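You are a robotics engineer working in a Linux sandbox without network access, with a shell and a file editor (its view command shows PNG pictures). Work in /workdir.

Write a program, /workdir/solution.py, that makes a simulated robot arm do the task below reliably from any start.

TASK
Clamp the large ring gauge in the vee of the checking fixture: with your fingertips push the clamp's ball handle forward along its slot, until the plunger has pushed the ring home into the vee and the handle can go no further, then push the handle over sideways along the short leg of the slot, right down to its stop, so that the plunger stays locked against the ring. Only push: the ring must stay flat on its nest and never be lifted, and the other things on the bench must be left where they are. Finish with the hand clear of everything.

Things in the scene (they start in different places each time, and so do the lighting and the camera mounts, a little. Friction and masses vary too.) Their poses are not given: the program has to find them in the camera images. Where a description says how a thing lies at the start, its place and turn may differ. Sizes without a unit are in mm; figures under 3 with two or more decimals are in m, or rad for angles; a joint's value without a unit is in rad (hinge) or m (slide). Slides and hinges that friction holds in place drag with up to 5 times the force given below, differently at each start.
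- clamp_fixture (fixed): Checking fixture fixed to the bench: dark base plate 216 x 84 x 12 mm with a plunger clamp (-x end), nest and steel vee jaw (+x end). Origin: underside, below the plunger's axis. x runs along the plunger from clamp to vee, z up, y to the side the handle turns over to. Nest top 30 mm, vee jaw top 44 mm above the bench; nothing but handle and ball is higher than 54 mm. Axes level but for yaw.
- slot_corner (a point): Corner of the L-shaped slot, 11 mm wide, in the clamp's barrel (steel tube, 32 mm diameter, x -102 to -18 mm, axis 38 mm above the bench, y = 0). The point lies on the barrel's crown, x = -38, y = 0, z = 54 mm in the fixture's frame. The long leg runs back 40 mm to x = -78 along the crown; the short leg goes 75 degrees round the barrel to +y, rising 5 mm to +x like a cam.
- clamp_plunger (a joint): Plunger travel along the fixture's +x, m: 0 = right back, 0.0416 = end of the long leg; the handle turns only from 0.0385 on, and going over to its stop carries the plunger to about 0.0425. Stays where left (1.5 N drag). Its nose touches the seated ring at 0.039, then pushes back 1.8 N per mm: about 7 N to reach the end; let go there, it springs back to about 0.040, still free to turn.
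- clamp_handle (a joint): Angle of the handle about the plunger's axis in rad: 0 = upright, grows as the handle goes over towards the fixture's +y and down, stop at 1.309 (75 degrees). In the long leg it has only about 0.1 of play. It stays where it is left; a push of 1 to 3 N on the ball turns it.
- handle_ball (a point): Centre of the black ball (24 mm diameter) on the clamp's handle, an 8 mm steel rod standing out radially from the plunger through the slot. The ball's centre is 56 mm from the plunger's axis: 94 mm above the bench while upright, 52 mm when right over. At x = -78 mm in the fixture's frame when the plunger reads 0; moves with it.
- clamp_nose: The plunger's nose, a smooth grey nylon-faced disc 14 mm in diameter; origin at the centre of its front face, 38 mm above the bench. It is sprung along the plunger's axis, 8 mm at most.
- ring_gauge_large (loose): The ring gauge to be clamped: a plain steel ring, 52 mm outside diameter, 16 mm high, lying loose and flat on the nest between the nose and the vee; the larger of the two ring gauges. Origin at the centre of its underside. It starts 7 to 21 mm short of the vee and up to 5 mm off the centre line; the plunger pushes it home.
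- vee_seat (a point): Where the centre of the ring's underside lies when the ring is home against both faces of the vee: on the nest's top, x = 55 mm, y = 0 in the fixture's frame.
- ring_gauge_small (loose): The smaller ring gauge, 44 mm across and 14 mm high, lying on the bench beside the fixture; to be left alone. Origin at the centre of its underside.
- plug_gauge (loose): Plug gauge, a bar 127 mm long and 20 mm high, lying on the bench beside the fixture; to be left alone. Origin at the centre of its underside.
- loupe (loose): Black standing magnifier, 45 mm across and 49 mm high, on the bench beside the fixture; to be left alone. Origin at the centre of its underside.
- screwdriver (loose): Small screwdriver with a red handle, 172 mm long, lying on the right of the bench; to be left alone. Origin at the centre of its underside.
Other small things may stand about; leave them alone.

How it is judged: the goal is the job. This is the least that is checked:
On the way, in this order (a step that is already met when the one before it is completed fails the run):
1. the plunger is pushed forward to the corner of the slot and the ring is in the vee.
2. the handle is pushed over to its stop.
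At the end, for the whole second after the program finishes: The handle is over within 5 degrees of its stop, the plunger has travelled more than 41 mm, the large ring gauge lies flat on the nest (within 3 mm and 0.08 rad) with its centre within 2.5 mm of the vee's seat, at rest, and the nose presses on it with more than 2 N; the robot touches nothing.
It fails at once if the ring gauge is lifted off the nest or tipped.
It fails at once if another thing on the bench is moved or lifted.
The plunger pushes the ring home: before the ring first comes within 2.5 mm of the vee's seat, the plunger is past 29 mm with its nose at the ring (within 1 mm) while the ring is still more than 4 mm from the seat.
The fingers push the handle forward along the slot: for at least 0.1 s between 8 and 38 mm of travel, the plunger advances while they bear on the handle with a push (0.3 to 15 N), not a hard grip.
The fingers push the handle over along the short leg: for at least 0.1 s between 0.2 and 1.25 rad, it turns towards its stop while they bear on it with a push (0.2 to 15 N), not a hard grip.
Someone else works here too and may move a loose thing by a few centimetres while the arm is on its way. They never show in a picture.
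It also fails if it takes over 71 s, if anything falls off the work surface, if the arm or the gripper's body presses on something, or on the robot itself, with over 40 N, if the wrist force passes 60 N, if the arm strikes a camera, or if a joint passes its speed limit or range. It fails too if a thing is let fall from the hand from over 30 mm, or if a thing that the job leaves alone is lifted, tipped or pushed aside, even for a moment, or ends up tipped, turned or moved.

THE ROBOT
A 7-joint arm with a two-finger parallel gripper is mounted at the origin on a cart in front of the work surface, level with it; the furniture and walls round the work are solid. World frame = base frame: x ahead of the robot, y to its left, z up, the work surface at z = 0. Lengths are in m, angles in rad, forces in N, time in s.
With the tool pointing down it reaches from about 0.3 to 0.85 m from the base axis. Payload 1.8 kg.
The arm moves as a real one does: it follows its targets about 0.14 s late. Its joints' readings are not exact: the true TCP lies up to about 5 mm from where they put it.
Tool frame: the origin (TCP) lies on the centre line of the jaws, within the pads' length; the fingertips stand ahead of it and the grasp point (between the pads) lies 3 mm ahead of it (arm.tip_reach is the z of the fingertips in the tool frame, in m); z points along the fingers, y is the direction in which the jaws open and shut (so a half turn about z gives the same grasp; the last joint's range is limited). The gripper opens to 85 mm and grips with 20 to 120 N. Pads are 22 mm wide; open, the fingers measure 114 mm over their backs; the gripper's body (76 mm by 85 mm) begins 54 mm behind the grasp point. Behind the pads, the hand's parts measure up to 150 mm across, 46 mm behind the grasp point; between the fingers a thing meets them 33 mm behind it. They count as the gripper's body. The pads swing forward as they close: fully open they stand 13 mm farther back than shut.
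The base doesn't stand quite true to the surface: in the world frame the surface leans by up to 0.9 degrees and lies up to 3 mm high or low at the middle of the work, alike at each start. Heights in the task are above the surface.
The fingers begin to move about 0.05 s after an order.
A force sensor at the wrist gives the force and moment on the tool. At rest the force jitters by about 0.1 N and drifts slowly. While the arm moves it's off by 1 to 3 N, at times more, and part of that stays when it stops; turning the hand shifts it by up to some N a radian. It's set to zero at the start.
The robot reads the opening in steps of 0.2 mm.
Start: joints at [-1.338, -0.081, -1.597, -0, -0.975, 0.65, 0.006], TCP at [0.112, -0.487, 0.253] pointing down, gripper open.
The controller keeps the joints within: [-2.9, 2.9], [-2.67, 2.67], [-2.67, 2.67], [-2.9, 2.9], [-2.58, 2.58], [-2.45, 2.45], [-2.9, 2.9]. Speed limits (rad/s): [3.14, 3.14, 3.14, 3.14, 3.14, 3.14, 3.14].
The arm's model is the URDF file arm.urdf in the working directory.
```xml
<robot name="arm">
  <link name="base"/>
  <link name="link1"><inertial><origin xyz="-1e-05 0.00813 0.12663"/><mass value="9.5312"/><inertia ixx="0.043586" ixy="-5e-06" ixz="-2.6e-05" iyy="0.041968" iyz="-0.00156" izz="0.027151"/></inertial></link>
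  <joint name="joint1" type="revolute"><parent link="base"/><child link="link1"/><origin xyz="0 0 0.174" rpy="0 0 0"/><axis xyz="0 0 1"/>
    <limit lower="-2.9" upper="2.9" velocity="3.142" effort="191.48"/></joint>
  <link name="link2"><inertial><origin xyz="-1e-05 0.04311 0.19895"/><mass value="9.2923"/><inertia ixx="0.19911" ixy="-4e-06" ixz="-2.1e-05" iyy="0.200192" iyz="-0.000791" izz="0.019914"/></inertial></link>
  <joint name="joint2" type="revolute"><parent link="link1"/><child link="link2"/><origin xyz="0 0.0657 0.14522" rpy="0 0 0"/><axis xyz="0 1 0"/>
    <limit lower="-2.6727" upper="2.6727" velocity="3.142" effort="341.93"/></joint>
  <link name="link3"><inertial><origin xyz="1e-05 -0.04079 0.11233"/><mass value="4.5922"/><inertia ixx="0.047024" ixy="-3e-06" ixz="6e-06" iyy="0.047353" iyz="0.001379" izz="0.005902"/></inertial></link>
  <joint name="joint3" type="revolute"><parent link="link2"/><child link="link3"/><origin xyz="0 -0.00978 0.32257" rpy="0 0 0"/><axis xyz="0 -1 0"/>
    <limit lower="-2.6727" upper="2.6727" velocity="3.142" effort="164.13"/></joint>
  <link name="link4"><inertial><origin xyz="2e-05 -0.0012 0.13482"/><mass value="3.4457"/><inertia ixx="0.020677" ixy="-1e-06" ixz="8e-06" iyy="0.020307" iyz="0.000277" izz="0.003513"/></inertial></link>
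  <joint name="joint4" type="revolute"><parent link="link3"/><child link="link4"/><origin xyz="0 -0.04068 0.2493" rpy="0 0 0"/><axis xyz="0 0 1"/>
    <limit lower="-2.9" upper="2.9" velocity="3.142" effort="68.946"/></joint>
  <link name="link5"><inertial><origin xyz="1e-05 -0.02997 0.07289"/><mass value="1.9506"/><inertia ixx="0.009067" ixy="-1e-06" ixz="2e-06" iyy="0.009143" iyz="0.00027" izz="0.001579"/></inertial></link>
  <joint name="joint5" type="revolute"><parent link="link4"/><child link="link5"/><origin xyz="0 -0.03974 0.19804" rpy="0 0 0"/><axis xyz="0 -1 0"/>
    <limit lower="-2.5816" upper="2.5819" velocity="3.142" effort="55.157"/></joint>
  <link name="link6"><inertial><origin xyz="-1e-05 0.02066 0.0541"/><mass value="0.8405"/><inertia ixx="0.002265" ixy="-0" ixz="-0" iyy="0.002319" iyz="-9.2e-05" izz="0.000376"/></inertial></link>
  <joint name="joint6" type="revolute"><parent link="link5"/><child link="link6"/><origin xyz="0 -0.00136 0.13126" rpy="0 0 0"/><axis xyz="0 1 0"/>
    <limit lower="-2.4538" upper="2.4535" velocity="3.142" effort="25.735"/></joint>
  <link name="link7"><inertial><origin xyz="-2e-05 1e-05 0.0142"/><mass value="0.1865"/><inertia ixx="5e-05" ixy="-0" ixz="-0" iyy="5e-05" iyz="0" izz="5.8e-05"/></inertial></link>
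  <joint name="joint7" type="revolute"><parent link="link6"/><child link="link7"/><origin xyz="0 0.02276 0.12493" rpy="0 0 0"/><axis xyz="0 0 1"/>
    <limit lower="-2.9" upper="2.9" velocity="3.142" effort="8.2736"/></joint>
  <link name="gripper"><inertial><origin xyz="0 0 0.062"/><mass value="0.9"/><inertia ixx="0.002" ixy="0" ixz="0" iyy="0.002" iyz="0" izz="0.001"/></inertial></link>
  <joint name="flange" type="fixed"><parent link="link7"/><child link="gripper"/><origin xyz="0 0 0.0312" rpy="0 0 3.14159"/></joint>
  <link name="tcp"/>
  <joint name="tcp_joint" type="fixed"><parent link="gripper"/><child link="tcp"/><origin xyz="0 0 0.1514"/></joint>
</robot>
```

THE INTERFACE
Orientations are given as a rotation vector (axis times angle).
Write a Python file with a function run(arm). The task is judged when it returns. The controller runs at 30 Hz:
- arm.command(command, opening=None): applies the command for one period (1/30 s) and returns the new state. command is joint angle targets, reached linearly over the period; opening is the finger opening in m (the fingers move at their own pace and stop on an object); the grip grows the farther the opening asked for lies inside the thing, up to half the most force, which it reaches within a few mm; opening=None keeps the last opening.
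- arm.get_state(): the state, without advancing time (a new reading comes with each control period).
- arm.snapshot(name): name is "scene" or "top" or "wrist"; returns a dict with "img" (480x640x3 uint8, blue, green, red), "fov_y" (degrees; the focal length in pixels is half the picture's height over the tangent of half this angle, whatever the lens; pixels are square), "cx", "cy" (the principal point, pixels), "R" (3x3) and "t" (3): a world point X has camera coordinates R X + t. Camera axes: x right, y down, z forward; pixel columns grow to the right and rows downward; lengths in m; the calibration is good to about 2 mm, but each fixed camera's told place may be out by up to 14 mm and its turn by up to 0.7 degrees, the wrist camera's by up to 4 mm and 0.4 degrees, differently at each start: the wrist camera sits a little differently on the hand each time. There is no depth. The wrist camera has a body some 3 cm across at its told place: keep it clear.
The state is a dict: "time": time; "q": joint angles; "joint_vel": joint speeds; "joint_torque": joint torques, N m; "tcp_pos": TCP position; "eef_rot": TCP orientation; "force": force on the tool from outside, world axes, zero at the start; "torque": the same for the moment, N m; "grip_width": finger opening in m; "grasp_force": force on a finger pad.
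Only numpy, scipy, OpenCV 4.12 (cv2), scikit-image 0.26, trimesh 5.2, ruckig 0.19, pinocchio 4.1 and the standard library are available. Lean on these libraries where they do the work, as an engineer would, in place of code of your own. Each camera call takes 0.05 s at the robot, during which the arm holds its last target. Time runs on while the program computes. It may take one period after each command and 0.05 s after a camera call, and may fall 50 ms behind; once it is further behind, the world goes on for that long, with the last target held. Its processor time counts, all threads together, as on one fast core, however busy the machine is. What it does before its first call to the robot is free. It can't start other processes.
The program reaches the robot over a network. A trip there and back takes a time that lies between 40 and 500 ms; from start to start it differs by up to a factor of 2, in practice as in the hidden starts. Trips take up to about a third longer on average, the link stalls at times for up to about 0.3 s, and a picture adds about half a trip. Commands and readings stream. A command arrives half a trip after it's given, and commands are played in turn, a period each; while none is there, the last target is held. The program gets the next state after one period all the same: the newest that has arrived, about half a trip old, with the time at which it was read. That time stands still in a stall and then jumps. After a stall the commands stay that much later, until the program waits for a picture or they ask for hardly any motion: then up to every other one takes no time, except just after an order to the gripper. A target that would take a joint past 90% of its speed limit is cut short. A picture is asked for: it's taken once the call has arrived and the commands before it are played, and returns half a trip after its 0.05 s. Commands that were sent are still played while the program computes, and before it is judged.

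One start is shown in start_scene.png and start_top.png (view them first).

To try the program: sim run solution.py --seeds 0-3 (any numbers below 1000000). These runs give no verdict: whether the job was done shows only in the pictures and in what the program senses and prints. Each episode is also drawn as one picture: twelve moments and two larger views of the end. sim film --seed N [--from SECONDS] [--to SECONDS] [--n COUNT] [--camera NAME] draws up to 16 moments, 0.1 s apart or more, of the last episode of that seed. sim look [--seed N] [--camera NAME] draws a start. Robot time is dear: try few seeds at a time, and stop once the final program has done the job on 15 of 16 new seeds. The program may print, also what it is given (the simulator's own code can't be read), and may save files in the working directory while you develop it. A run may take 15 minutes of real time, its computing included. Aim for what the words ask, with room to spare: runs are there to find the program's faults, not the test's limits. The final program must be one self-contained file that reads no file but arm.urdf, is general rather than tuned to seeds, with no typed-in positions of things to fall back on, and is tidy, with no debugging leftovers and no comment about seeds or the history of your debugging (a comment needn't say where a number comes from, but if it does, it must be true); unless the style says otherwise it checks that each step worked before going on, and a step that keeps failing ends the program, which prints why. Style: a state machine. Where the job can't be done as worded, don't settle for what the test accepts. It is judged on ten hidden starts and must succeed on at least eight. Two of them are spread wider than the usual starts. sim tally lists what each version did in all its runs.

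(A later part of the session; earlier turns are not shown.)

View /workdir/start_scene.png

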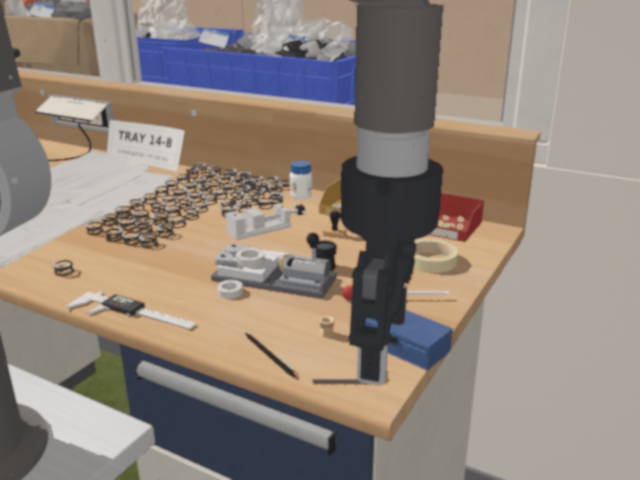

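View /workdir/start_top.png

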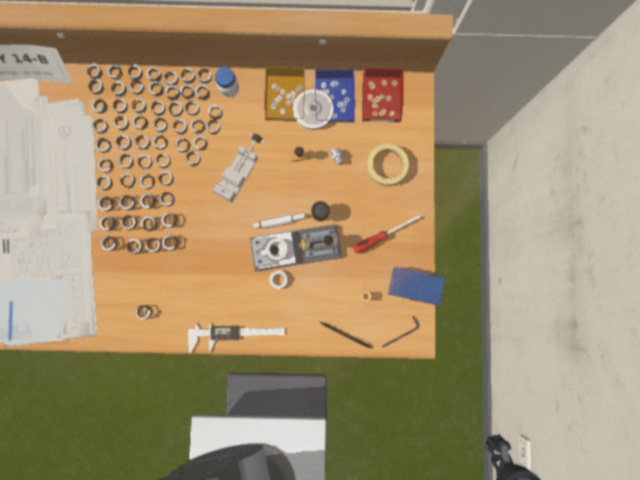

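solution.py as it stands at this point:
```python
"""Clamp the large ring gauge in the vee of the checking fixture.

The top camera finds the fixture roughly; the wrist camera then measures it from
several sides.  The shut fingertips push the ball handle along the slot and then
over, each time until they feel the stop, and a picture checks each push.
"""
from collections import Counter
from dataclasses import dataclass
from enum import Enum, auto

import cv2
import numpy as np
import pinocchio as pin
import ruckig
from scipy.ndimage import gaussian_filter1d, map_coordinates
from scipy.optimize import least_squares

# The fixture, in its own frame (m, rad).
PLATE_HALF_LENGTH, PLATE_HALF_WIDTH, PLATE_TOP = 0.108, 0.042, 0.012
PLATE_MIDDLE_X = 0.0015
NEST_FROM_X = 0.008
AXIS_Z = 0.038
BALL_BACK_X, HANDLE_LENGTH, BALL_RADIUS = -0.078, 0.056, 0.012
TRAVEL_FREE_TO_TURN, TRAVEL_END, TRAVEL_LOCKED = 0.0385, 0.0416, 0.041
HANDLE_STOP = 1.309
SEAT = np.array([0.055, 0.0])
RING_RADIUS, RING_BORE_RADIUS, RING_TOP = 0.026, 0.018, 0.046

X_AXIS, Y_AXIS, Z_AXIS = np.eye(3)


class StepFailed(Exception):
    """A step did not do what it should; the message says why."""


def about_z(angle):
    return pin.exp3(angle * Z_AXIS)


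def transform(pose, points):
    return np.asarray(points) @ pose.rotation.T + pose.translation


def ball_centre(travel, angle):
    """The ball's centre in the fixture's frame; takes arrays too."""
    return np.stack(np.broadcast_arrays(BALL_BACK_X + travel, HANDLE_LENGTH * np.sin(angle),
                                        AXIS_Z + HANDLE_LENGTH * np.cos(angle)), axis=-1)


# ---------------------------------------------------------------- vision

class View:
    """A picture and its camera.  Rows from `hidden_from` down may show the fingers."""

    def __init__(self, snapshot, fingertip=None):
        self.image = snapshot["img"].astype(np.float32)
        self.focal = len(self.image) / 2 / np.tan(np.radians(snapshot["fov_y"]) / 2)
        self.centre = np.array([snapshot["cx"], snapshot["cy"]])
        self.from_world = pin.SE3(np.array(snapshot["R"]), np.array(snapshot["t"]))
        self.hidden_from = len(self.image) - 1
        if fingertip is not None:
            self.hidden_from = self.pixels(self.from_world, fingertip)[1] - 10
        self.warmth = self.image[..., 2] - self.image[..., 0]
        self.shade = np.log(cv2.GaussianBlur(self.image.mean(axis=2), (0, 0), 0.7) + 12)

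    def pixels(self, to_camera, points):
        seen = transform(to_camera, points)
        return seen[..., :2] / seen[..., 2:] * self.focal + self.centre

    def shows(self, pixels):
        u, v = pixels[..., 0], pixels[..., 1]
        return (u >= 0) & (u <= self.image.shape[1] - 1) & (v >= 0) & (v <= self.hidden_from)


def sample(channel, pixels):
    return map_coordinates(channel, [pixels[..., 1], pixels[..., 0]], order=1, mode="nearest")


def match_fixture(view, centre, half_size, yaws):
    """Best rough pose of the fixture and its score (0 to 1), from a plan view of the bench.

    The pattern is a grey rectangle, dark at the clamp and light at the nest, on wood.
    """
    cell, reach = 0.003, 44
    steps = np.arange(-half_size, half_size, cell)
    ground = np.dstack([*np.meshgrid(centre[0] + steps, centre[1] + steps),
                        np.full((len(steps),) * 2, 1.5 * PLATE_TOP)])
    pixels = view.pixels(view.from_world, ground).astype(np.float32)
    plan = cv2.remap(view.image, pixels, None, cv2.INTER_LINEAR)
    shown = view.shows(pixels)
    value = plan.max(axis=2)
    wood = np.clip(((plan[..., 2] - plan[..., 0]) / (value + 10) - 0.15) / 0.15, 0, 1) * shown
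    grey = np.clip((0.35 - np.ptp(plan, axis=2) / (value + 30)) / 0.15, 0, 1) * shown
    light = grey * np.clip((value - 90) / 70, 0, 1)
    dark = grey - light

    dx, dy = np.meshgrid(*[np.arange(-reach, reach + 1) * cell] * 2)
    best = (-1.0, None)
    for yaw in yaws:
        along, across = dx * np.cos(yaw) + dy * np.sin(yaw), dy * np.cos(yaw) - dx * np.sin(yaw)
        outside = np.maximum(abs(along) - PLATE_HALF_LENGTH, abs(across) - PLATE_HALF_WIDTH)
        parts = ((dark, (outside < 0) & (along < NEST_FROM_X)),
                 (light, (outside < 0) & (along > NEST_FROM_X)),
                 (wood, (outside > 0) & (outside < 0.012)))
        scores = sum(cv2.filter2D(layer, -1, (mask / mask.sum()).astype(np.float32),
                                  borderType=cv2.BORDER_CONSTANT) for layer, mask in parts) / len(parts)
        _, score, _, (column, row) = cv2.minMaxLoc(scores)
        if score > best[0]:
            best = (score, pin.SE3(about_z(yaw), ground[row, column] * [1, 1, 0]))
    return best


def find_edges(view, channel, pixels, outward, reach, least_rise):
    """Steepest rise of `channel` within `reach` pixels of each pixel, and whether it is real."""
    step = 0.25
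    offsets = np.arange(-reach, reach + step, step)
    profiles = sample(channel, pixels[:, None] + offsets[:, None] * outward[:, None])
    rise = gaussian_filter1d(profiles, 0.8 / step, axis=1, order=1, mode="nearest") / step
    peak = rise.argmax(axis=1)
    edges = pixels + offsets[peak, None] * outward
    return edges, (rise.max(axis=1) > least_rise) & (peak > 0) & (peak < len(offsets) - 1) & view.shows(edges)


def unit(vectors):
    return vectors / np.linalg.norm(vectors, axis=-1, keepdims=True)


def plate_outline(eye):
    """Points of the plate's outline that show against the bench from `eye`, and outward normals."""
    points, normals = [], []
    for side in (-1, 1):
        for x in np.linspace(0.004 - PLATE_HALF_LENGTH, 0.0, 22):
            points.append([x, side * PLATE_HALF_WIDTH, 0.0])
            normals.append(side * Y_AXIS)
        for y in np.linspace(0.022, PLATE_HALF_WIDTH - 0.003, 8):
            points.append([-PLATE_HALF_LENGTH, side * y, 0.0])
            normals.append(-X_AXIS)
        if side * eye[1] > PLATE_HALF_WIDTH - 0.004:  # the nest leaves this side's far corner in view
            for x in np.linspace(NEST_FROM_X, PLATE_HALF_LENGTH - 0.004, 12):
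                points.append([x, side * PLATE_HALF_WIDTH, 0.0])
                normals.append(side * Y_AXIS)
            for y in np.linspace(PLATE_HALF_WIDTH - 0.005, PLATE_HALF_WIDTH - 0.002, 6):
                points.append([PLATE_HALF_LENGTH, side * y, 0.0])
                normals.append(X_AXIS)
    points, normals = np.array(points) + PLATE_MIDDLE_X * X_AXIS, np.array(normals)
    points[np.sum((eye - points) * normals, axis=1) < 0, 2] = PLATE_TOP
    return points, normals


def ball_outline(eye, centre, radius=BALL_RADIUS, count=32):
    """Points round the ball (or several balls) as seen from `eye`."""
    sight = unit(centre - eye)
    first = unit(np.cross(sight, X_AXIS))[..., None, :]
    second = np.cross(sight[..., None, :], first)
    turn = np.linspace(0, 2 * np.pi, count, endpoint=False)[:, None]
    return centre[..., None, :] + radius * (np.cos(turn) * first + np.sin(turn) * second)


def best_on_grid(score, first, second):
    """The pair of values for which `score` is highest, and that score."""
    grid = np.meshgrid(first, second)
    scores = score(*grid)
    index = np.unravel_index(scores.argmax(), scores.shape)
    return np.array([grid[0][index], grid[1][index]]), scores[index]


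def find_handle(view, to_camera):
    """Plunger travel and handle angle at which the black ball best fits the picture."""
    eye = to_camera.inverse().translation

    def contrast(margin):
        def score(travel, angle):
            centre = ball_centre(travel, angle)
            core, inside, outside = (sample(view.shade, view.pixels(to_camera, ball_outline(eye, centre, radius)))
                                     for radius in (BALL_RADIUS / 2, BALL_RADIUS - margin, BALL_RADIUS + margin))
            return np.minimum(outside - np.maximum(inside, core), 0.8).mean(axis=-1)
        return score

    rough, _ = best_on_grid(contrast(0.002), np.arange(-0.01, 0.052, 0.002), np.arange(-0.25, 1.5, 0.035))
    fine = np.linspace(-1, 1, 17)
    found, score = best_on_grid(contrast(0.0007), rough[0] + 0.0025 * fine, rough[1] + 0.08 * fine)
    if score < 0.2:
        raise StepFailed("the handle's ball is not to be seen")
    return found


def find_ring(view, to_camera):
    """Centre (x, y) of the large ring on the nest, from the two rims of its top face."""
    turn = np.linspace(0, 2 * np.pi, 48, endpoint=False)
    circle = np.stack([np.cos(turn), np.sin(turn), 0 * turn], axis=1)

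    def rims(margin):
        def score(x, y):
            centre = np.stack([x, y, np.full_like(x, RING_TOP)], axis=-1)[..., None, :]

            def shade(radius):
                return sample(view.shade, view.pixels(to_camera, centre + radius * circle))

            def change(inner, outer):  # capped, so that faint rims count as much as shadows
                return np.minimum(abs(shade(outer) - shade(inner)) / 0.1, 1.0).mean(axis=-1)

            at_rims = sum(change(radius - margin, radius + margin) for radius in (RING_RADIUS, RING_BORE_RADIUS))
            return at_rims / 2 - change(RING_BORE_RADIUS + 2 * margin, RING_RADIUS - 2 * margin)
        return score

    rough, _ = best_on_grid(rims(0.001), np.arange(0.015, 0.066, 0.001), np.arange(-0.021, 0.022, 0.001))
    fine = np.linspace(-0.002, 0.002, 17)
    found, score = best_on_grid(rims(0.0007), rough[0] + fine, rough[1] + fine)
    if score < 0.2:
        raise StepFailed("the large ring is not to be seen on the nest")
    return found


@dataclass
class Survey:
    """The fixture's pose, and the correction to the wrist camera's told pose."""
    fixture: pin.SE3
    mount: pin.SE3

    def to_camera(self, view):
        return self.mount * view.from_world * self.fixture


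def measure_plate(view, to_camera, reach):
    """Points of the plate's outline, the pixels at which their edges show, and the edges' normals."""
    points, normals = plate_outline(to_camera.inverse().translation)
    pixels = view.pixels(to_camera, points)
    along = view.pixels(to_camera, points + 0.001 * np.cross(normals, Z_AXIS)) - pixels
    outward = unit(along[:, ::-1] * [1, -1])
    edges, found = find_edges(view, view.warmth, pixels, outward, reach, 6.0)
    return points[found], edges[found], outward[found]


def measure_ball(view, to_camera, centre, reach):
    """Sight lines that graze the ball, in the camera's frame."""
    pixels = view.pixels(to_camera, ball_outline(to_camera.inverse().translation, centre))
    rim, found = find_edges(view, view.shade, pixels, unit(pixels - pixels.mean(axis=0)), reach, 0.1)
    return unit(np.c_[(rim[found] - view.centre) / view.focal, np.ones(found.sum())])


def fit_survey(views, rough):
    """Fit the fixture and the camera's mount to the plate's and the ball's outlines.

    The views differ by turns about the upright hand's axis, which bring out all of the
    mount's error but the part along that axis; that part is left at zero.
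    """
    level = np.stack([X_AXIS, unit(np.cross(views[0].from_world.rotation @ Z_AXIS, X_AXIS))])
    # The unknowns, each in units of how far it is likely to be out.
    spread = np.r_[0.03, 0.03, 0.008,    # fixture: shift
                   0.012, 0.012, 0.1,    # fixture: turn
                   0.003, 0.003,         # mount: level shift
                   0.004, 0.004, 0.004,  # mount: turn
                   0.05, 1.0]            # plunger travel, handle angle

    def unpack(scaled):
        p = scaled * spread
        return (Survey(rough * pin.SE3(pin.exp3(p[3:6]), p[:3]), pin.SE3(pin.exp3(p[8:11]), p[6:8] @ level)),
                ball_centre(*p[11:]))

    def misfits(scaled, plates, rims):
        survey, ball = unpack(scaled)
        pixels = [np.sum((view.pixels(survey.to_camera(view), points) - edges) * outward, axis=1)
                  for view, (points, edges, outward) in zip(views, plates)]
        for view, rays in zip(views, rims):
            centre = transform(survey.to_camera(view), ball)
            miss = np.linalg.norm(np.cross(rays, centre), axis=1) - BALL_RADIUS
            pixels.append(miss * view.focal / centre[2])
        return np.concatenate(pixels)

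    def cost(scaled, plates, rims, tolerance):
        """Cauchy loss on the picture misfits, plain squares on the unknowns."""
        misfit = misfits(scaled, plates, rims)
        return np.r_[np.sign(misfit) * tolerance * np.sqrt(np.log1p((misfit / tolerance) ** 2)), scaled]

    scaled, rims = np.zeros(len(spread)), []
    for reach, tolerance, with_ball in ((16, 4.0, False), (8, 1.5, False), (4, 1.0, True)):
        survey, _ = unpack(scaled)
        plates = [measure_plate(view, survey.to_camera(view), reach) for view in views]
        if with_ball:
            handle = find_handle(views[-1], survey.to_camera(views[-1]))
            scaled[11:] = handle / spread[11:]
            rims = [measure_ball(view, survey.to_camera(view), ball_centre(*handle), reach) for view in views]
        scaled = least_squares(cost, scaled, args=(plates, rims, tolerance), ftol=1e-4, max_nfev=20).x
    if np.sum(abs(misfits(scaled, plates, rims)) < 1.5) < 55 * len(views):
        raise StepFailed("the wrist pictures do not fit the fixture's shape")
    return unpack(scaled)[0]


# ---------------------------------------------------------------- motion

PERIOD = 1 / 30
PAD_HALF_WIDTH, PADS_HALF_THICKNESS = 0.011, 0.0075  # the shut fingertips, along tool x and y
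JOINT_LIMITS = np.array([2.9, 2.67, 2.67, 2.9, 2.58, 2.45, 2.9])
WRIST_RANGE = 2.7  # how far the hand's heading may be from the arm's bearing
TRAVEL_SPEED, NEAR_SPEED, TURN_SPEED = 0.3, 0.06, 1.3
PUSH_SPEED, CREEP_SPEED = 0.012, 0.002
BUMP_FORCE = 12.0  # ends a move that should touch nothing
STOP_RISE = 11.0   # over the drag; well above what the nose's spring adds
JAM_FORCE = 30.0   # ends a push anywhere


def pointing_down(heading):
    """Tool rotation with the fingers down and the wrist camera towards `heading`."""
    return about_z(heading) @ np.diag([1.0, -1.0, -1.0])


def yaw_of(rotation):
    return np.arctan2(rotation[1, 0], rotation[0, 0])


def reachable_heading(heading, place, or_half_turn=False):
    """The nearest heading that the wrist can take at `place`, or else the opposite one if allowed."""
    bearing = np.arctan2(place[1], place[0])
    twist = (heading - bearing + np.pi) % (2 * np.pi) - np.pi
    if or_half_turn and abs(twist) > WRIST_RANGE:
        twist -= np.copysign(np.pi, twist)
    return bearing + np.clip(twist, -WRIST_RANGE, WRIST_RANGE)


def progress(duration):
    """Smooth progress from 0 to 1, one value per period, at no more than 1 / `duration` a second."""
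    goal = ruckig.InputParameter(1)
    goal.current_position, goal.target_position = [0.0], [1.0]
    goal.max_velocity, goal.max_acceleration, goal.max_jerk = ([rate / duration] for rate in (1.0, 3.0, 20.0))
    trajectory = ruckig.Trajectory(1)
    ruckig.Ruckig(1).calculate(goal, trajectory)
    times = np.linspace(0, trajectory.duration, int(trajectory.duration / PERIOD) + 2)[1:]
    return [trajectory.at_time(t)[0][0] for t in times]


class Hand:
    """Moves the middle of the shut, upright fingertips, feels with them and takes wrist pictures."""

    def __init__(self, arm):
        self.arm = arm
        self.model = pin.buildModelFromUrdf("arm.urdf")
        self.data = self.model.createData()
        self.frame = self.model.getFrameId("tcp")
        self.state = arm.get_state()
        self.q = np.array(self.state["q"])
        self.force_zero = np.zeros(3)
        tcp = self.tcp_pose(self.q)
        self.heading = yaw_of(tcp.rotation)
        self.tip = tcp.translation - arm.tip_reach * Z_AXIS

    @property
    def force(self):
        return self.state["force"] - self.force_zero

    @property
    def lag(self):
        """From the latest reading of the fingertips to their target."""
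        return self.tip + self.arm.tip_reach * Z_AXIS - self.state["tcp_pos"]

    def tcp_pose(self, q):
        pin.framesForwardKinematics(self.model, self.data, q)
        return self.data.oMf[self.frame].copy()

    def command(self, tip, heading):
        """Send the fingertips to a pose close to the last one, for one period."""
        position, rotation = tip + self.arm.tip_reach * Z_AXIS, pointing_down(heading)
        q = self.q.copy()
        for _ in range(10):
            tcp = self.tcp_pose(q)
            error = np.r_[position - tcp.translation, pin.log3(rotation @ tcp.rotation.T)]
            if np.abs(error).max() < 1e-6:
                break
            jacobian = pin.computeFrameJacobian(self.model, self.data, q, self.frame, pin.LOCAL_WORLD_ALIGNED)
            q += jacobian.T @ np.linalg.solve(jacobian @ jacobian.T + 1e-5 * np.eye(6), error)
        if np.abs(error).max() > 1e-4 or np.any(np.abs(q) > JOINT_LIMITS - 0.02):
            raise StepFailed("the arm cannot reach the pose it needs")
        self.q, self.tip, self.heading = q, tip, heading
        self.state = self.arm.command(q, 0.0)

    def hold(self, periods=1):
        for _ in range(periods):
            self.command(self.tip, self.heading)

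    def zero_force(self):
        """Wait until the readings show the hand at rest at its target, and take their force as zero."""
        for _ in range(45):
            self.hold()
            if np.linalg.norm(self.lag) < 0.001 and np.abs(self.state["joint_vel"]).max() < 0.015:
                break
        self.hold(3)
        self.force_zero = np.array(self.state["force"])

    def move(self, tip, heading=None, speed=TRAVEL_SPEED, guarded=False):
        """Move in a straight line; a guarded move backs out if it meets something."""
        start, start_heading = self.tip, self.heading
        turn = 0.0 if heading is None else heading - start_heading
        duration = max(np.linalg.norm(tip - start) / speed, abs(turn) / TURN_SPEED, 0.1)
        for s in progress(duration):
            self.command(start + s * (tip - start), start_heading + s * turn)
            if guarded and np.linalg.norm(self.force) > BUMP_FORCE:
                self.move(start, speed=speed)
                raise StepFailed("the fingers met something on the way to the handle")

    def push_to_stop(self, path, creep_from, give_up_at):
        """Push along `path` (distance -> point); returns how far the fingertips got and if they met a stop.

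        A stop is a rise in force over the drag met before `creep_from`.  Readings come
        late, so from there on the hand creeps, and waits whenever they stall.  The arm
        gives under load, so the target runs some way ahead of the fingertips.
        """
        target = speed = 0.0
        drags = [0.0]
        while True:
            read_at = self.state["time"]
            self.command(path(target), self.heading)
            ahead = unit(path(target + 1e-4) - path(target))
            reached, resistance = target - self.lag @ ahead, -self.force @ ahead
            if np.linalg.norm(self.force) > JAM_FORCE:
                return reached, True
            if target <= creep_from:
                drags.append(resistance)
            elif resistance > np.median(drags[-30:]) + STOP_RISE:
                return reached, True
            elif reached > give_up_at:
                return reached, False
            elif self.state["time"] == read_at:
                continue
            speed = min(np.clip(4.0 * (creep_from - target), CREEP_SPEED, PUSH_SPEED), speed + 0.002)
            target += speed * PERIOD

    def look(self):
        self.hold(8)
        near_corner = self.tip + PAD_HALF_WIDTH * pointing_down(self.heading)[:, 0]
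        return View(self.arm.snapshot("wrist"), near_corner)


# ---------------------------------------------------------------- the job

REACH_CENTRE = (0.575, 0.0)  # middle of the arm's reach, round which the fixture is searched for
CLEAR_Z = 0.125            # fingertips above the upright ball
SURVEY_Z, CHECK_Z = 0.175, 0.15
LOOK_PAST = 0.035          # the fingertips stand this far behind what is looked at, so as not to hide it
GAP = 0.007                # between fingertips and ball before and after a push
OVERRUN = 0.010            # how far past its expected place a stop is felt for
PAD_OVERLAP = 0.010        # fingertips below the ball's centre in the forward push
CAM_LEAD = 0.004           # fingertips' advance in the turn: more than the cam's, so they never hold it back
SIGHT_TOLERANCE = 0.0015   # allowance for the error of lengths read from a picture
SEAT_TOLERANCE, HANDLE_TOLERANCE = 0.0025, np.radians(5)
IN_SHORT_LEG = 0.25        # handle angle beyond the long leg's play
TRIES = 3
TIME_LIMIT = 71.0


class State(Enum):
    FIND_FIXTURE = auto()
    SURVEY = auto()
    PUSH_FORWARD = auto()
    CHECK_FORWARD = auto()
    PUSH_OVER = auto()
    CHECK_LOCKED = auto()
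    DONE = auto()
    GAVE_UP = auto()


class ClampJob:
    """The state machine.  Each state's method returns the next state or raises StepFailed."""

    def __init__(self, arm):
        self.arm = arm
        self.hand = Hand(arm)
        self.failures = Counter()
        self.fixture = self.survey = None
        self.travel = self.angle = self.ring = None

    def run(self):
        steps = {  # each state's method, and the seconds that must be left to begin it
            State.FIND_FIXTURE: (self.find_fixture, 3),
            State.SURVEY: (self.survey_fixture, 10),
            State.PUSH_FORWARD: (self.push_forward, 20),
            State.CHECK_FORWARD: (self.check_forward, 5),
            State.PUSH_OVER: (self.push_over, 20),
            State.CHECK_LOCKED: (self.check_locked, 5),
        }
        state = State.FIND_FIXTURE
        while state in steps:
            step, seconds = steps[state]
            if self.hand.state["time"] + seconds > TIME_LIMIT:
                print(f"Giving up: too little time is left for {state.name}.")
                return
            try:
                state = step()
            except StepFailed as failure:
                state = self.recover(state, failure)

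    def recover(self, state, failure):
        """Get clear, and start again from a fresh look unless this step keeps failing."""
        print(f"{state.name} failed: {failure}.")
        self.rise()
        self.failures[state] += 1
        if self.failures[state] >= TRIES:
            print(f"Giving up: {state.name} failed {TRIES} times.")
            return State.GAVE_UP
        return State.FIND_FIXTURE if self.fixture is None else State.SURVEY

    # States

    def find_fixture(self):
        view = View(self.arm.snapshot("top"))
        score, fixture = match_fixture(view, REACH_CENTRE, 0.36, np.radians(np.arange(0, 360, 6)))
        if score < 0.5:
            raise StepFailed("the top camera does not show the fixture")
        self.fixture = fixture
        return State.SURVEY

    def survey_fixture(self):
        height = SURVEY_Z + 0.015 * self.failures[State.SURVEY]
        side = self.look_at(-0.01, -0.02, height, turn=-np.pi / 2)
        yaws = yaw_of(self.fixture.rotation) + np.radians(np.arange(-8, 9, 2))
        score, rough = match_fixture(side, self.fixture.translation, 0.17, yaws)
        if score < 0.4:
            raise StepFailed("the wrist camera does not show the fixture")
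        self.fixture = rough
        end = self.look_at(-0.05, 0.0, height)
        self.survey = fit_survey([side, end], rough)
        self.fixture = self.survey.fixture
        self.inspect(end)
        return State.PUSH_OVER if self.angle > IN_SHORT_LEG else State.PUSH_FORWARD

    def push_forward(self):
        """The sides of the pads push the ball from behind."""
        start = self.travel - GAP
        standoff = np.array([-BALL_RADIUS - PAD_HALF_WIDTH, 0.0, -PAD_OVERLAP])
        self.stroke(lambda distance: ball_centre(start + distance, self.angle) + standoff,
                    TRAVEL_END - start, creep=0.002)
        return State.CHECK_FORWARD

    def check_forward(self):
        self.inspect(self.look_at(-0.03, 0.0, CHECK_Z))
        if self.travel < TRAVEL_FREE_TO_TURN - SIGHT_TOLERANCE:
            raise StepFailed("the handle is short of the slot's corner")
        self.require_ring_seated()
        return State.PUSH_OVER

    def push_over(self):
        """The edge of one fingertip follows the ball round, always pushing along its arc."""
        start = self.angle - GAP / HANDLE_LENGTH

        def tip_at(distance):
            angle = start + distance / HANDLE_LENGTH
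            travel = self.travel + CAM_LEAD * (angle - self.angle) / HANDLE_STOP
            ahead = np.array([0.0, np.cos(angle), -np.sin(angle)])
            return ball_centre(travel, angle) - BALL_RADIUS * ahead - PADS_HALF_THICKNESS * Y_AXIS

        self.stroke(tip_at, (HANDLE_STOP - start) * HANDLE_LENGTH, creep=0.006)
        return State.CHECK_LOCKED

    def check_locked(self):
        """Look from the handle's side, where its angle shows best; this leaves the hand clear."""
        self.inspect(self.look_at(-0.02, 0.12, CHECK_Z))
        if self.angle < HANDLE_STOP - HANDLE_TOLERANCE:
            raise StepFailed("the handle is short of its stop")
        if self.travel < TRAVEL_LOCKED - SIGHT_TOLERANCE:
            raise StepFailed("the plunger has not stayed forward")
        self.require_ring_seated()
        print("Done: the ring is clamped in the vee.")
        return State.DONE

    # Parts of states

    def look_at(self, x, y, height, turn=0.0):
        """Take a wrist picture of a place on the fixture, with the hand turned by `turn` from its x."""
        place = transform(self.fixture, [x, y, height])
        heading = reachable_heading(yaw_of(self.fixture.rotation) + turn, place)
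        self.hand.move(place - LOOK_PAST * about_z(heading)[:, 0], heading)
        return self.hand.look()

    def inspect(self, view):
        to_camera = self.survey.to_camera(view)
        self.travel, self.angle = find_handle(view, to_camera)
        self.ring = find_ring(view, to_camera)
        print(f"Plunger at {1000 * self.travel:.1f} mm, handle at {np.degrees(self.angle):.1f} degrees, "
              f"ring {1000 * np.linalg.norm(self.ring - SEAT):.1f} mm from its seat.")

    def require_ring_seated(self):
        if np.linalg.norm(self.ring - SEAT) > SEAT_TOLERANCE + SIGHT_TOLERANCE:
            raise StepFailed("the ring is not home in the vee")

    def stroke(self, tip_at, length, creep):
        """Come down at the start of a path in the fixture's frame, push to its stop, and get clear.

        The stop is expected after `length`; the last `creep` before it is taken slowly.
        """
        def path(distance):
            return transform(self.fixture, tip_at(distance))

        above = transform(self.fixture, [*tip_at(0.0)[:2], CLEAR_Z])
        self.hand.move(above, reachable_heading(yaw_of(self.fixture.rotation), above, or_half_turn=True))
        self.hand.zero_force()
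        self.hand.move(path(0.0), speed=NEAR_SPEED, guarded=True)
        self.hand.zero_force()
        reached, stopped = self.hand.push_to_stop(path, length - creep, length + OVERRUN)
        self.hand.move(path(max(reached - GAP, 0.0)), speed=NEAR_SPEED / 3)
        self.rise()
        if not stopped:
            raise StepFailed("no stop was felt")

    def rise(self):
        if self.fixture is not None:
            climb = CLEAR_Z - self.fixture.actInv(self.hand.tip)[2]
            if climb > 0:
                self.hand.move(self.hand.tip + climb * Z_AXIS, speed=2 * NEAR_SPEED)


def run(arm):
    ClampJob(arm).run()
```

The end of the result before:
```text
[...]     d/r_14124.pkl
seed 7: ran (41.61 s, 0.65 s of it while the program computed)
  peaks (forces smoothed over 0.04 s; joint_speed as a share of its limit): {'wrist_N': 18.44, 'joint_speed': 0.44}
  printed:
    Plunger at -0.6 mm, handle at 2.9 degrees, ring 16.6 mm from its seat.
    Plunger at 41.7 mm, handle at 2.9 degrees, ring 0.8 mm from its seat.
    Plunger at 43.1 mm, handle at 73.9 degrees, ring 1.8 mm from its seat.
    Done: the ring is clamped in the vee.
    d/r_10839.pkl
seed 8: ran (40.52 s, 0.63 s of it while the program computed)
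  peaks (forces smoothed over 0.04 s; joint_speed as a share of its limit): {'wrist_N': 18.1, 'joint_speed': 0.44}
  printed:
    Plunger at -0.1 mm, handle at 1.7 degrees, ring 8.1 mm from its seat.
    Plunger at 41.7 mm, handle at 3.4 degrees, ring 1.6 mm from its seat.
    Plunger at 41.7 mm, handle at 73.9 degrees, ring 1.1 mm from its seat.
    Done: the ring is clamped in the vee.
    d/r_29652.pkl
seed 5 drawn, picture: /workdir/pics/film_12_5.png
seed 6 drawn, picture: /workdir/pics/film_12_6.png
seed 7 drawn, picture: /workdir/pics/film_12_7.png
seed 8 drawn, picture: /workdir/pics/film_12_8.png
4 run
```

```bash
cd /workdir; python - <<'E'
s=open('solution.py').read()
a="""    rough, _ = best_on_grid(rims(0.001), np.arange(0.015, 0.066, 0.001), np.arange(-0.021, 0.022, 0.001))
    fine = np.linspace(-0.002, 0.002, 17)
    found, score = best_on_grid(rims(0.0007), rough[0] + fine, rough[1] + fine)
    if score < 0.2:
        raise StepFailed("the large ring is not to be seen on the nest")
    return found
"""
b="""    rough, score = best_on_grid(rims(0.001), np.arange(0.015, 0.066, 0.001), np.arange(-0.021, 0.022, 0.001))
    if score < 0.2:
        raise StepFailed("the large ring is not to be seen on the nest")
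    fine = np.linspace(-0.0015, 0.0015, 13)
    return best_on_grid(rims(0.0007), rough[0] + fine, rough[1] + fine)[0]
"""
assert a in s; open('solution.py','w').write(s.replace(a,b))
E
cat > t9.py <<'E'
from solution import *
import itertools
class A:
    tip_reach=.022
    def __init__(s): s.q=np.array([-1.338,-0.081,-1.597,0,-0.975,0.65,0.006]); s.v=0; s.m=np.zeros(7); s.n=0
    def get_state(s): return dict(q=s.q,time=0,force=np.zeros(3))
    def command(s,q,o): s.v=max(s.v,abs(q-s.q).max()*30); s.q=q; s.m=np.maximum(s.m,abs(q)); return s.get_state()
Hand.look=lambda s:None
w=np.zeros(7);v=0
for x,y,yaw in itertools.product((.42,.66),(-.2,.18),(30,90,135,150)):
    a=A(); j=ClampJob(a); j.fixture=pin.SE3(about_z(np.radians(yaw)),np.array([x,y,0]))
    try:
        j.look_at(-.01,-.02,SURVEY_Z,-np.pi/2); j.look_at(-.05,0,SURVEY_Z)
        for p,e,l in (([-.11,0,.084],[-.055,0,.084],(-.03,0)),([-.037,-.027,.094],[-.035,.045,.06],(-.02,.12))):
            ab=transform(j.fixture,[*p[:2],CLEAR_Z]); j.hand.move(ab,reachable_heading(np.radians(yaw),ab,True))
            j.hand.move(transform(j.fixture,p),speed=.06); j.hand.move(transform(j.fixture,e),speed=.06); j.rise(); j.look_at(*l,CHECK_Z)
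    except StepFailed as e: print(x,y,yaw,e,j.hand.q.round(2))
    w=np.maximum(w,a.m); v=max(v,a.v)
print(w.round(2),v)
E
python t9.py
cat > hook.py <<'E'

_p=Hand.push_to_stop; N=[0]
def p(self,path,c,g):
    N[0]+=1
    if N[0] in (1,3):
        for t in np.arange(0,c*.75,.0004): self.command(path(t),self.heading)
        return t,True
    return _p(self,path,c,g)
Hand.push_to_stop=p
E
cat solution.py hook.py wrap.py > dev_fault.py; sim run dev_fault.py --seeds 9
```

```text
[1.34 0.87 2.18 0.   1.25 0.97 2.73] 1.43924215688768
seed 9: ran (64.68 s, 0.83 s of it while the program computed)
  peaks (forces smoothed over 0.04 s; joint_speed as a share of its limit): {'wrist_N': 17.85, 'joint_speed': 0.45}
  printed:
    Plunger at 7.7 mm, handle at 4.3 degrees, ring 11.8 mm from its seat.
    Plunger at 29.1 mm, handle at 4.9 degrees, ring 10.5 mm from its seat.
    CHECK_FORWARD failed: the handle is short of the slot's corner.
    Plunger at 29.1 mm, handle at 5.4 degrees, ring 10.5 mm from its seat.
    Plunger at 40.6 mm, handle at 6.3 degrees, ring 0.4 mm from its seat.
    Plunger at 40.6 mm, handle at 48.4 degrees, ring 1.0 mm from its seat.
    CHECK_LOCKED failed: the handle is short of its stop.
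    Plunger at 40.6 mm, handle at 51.6 degrees, ring 0.3 mm from its seat.
    Plunger at 41.7 mm, handle at 73.3 degrees, ring 1.2 mm from its seat.
    Done: the ring is clamped in the vee.
    d/r_47596.pkl
seed 9 drawn, picture: /workdir/pics/film_13_9.png
1 run
```

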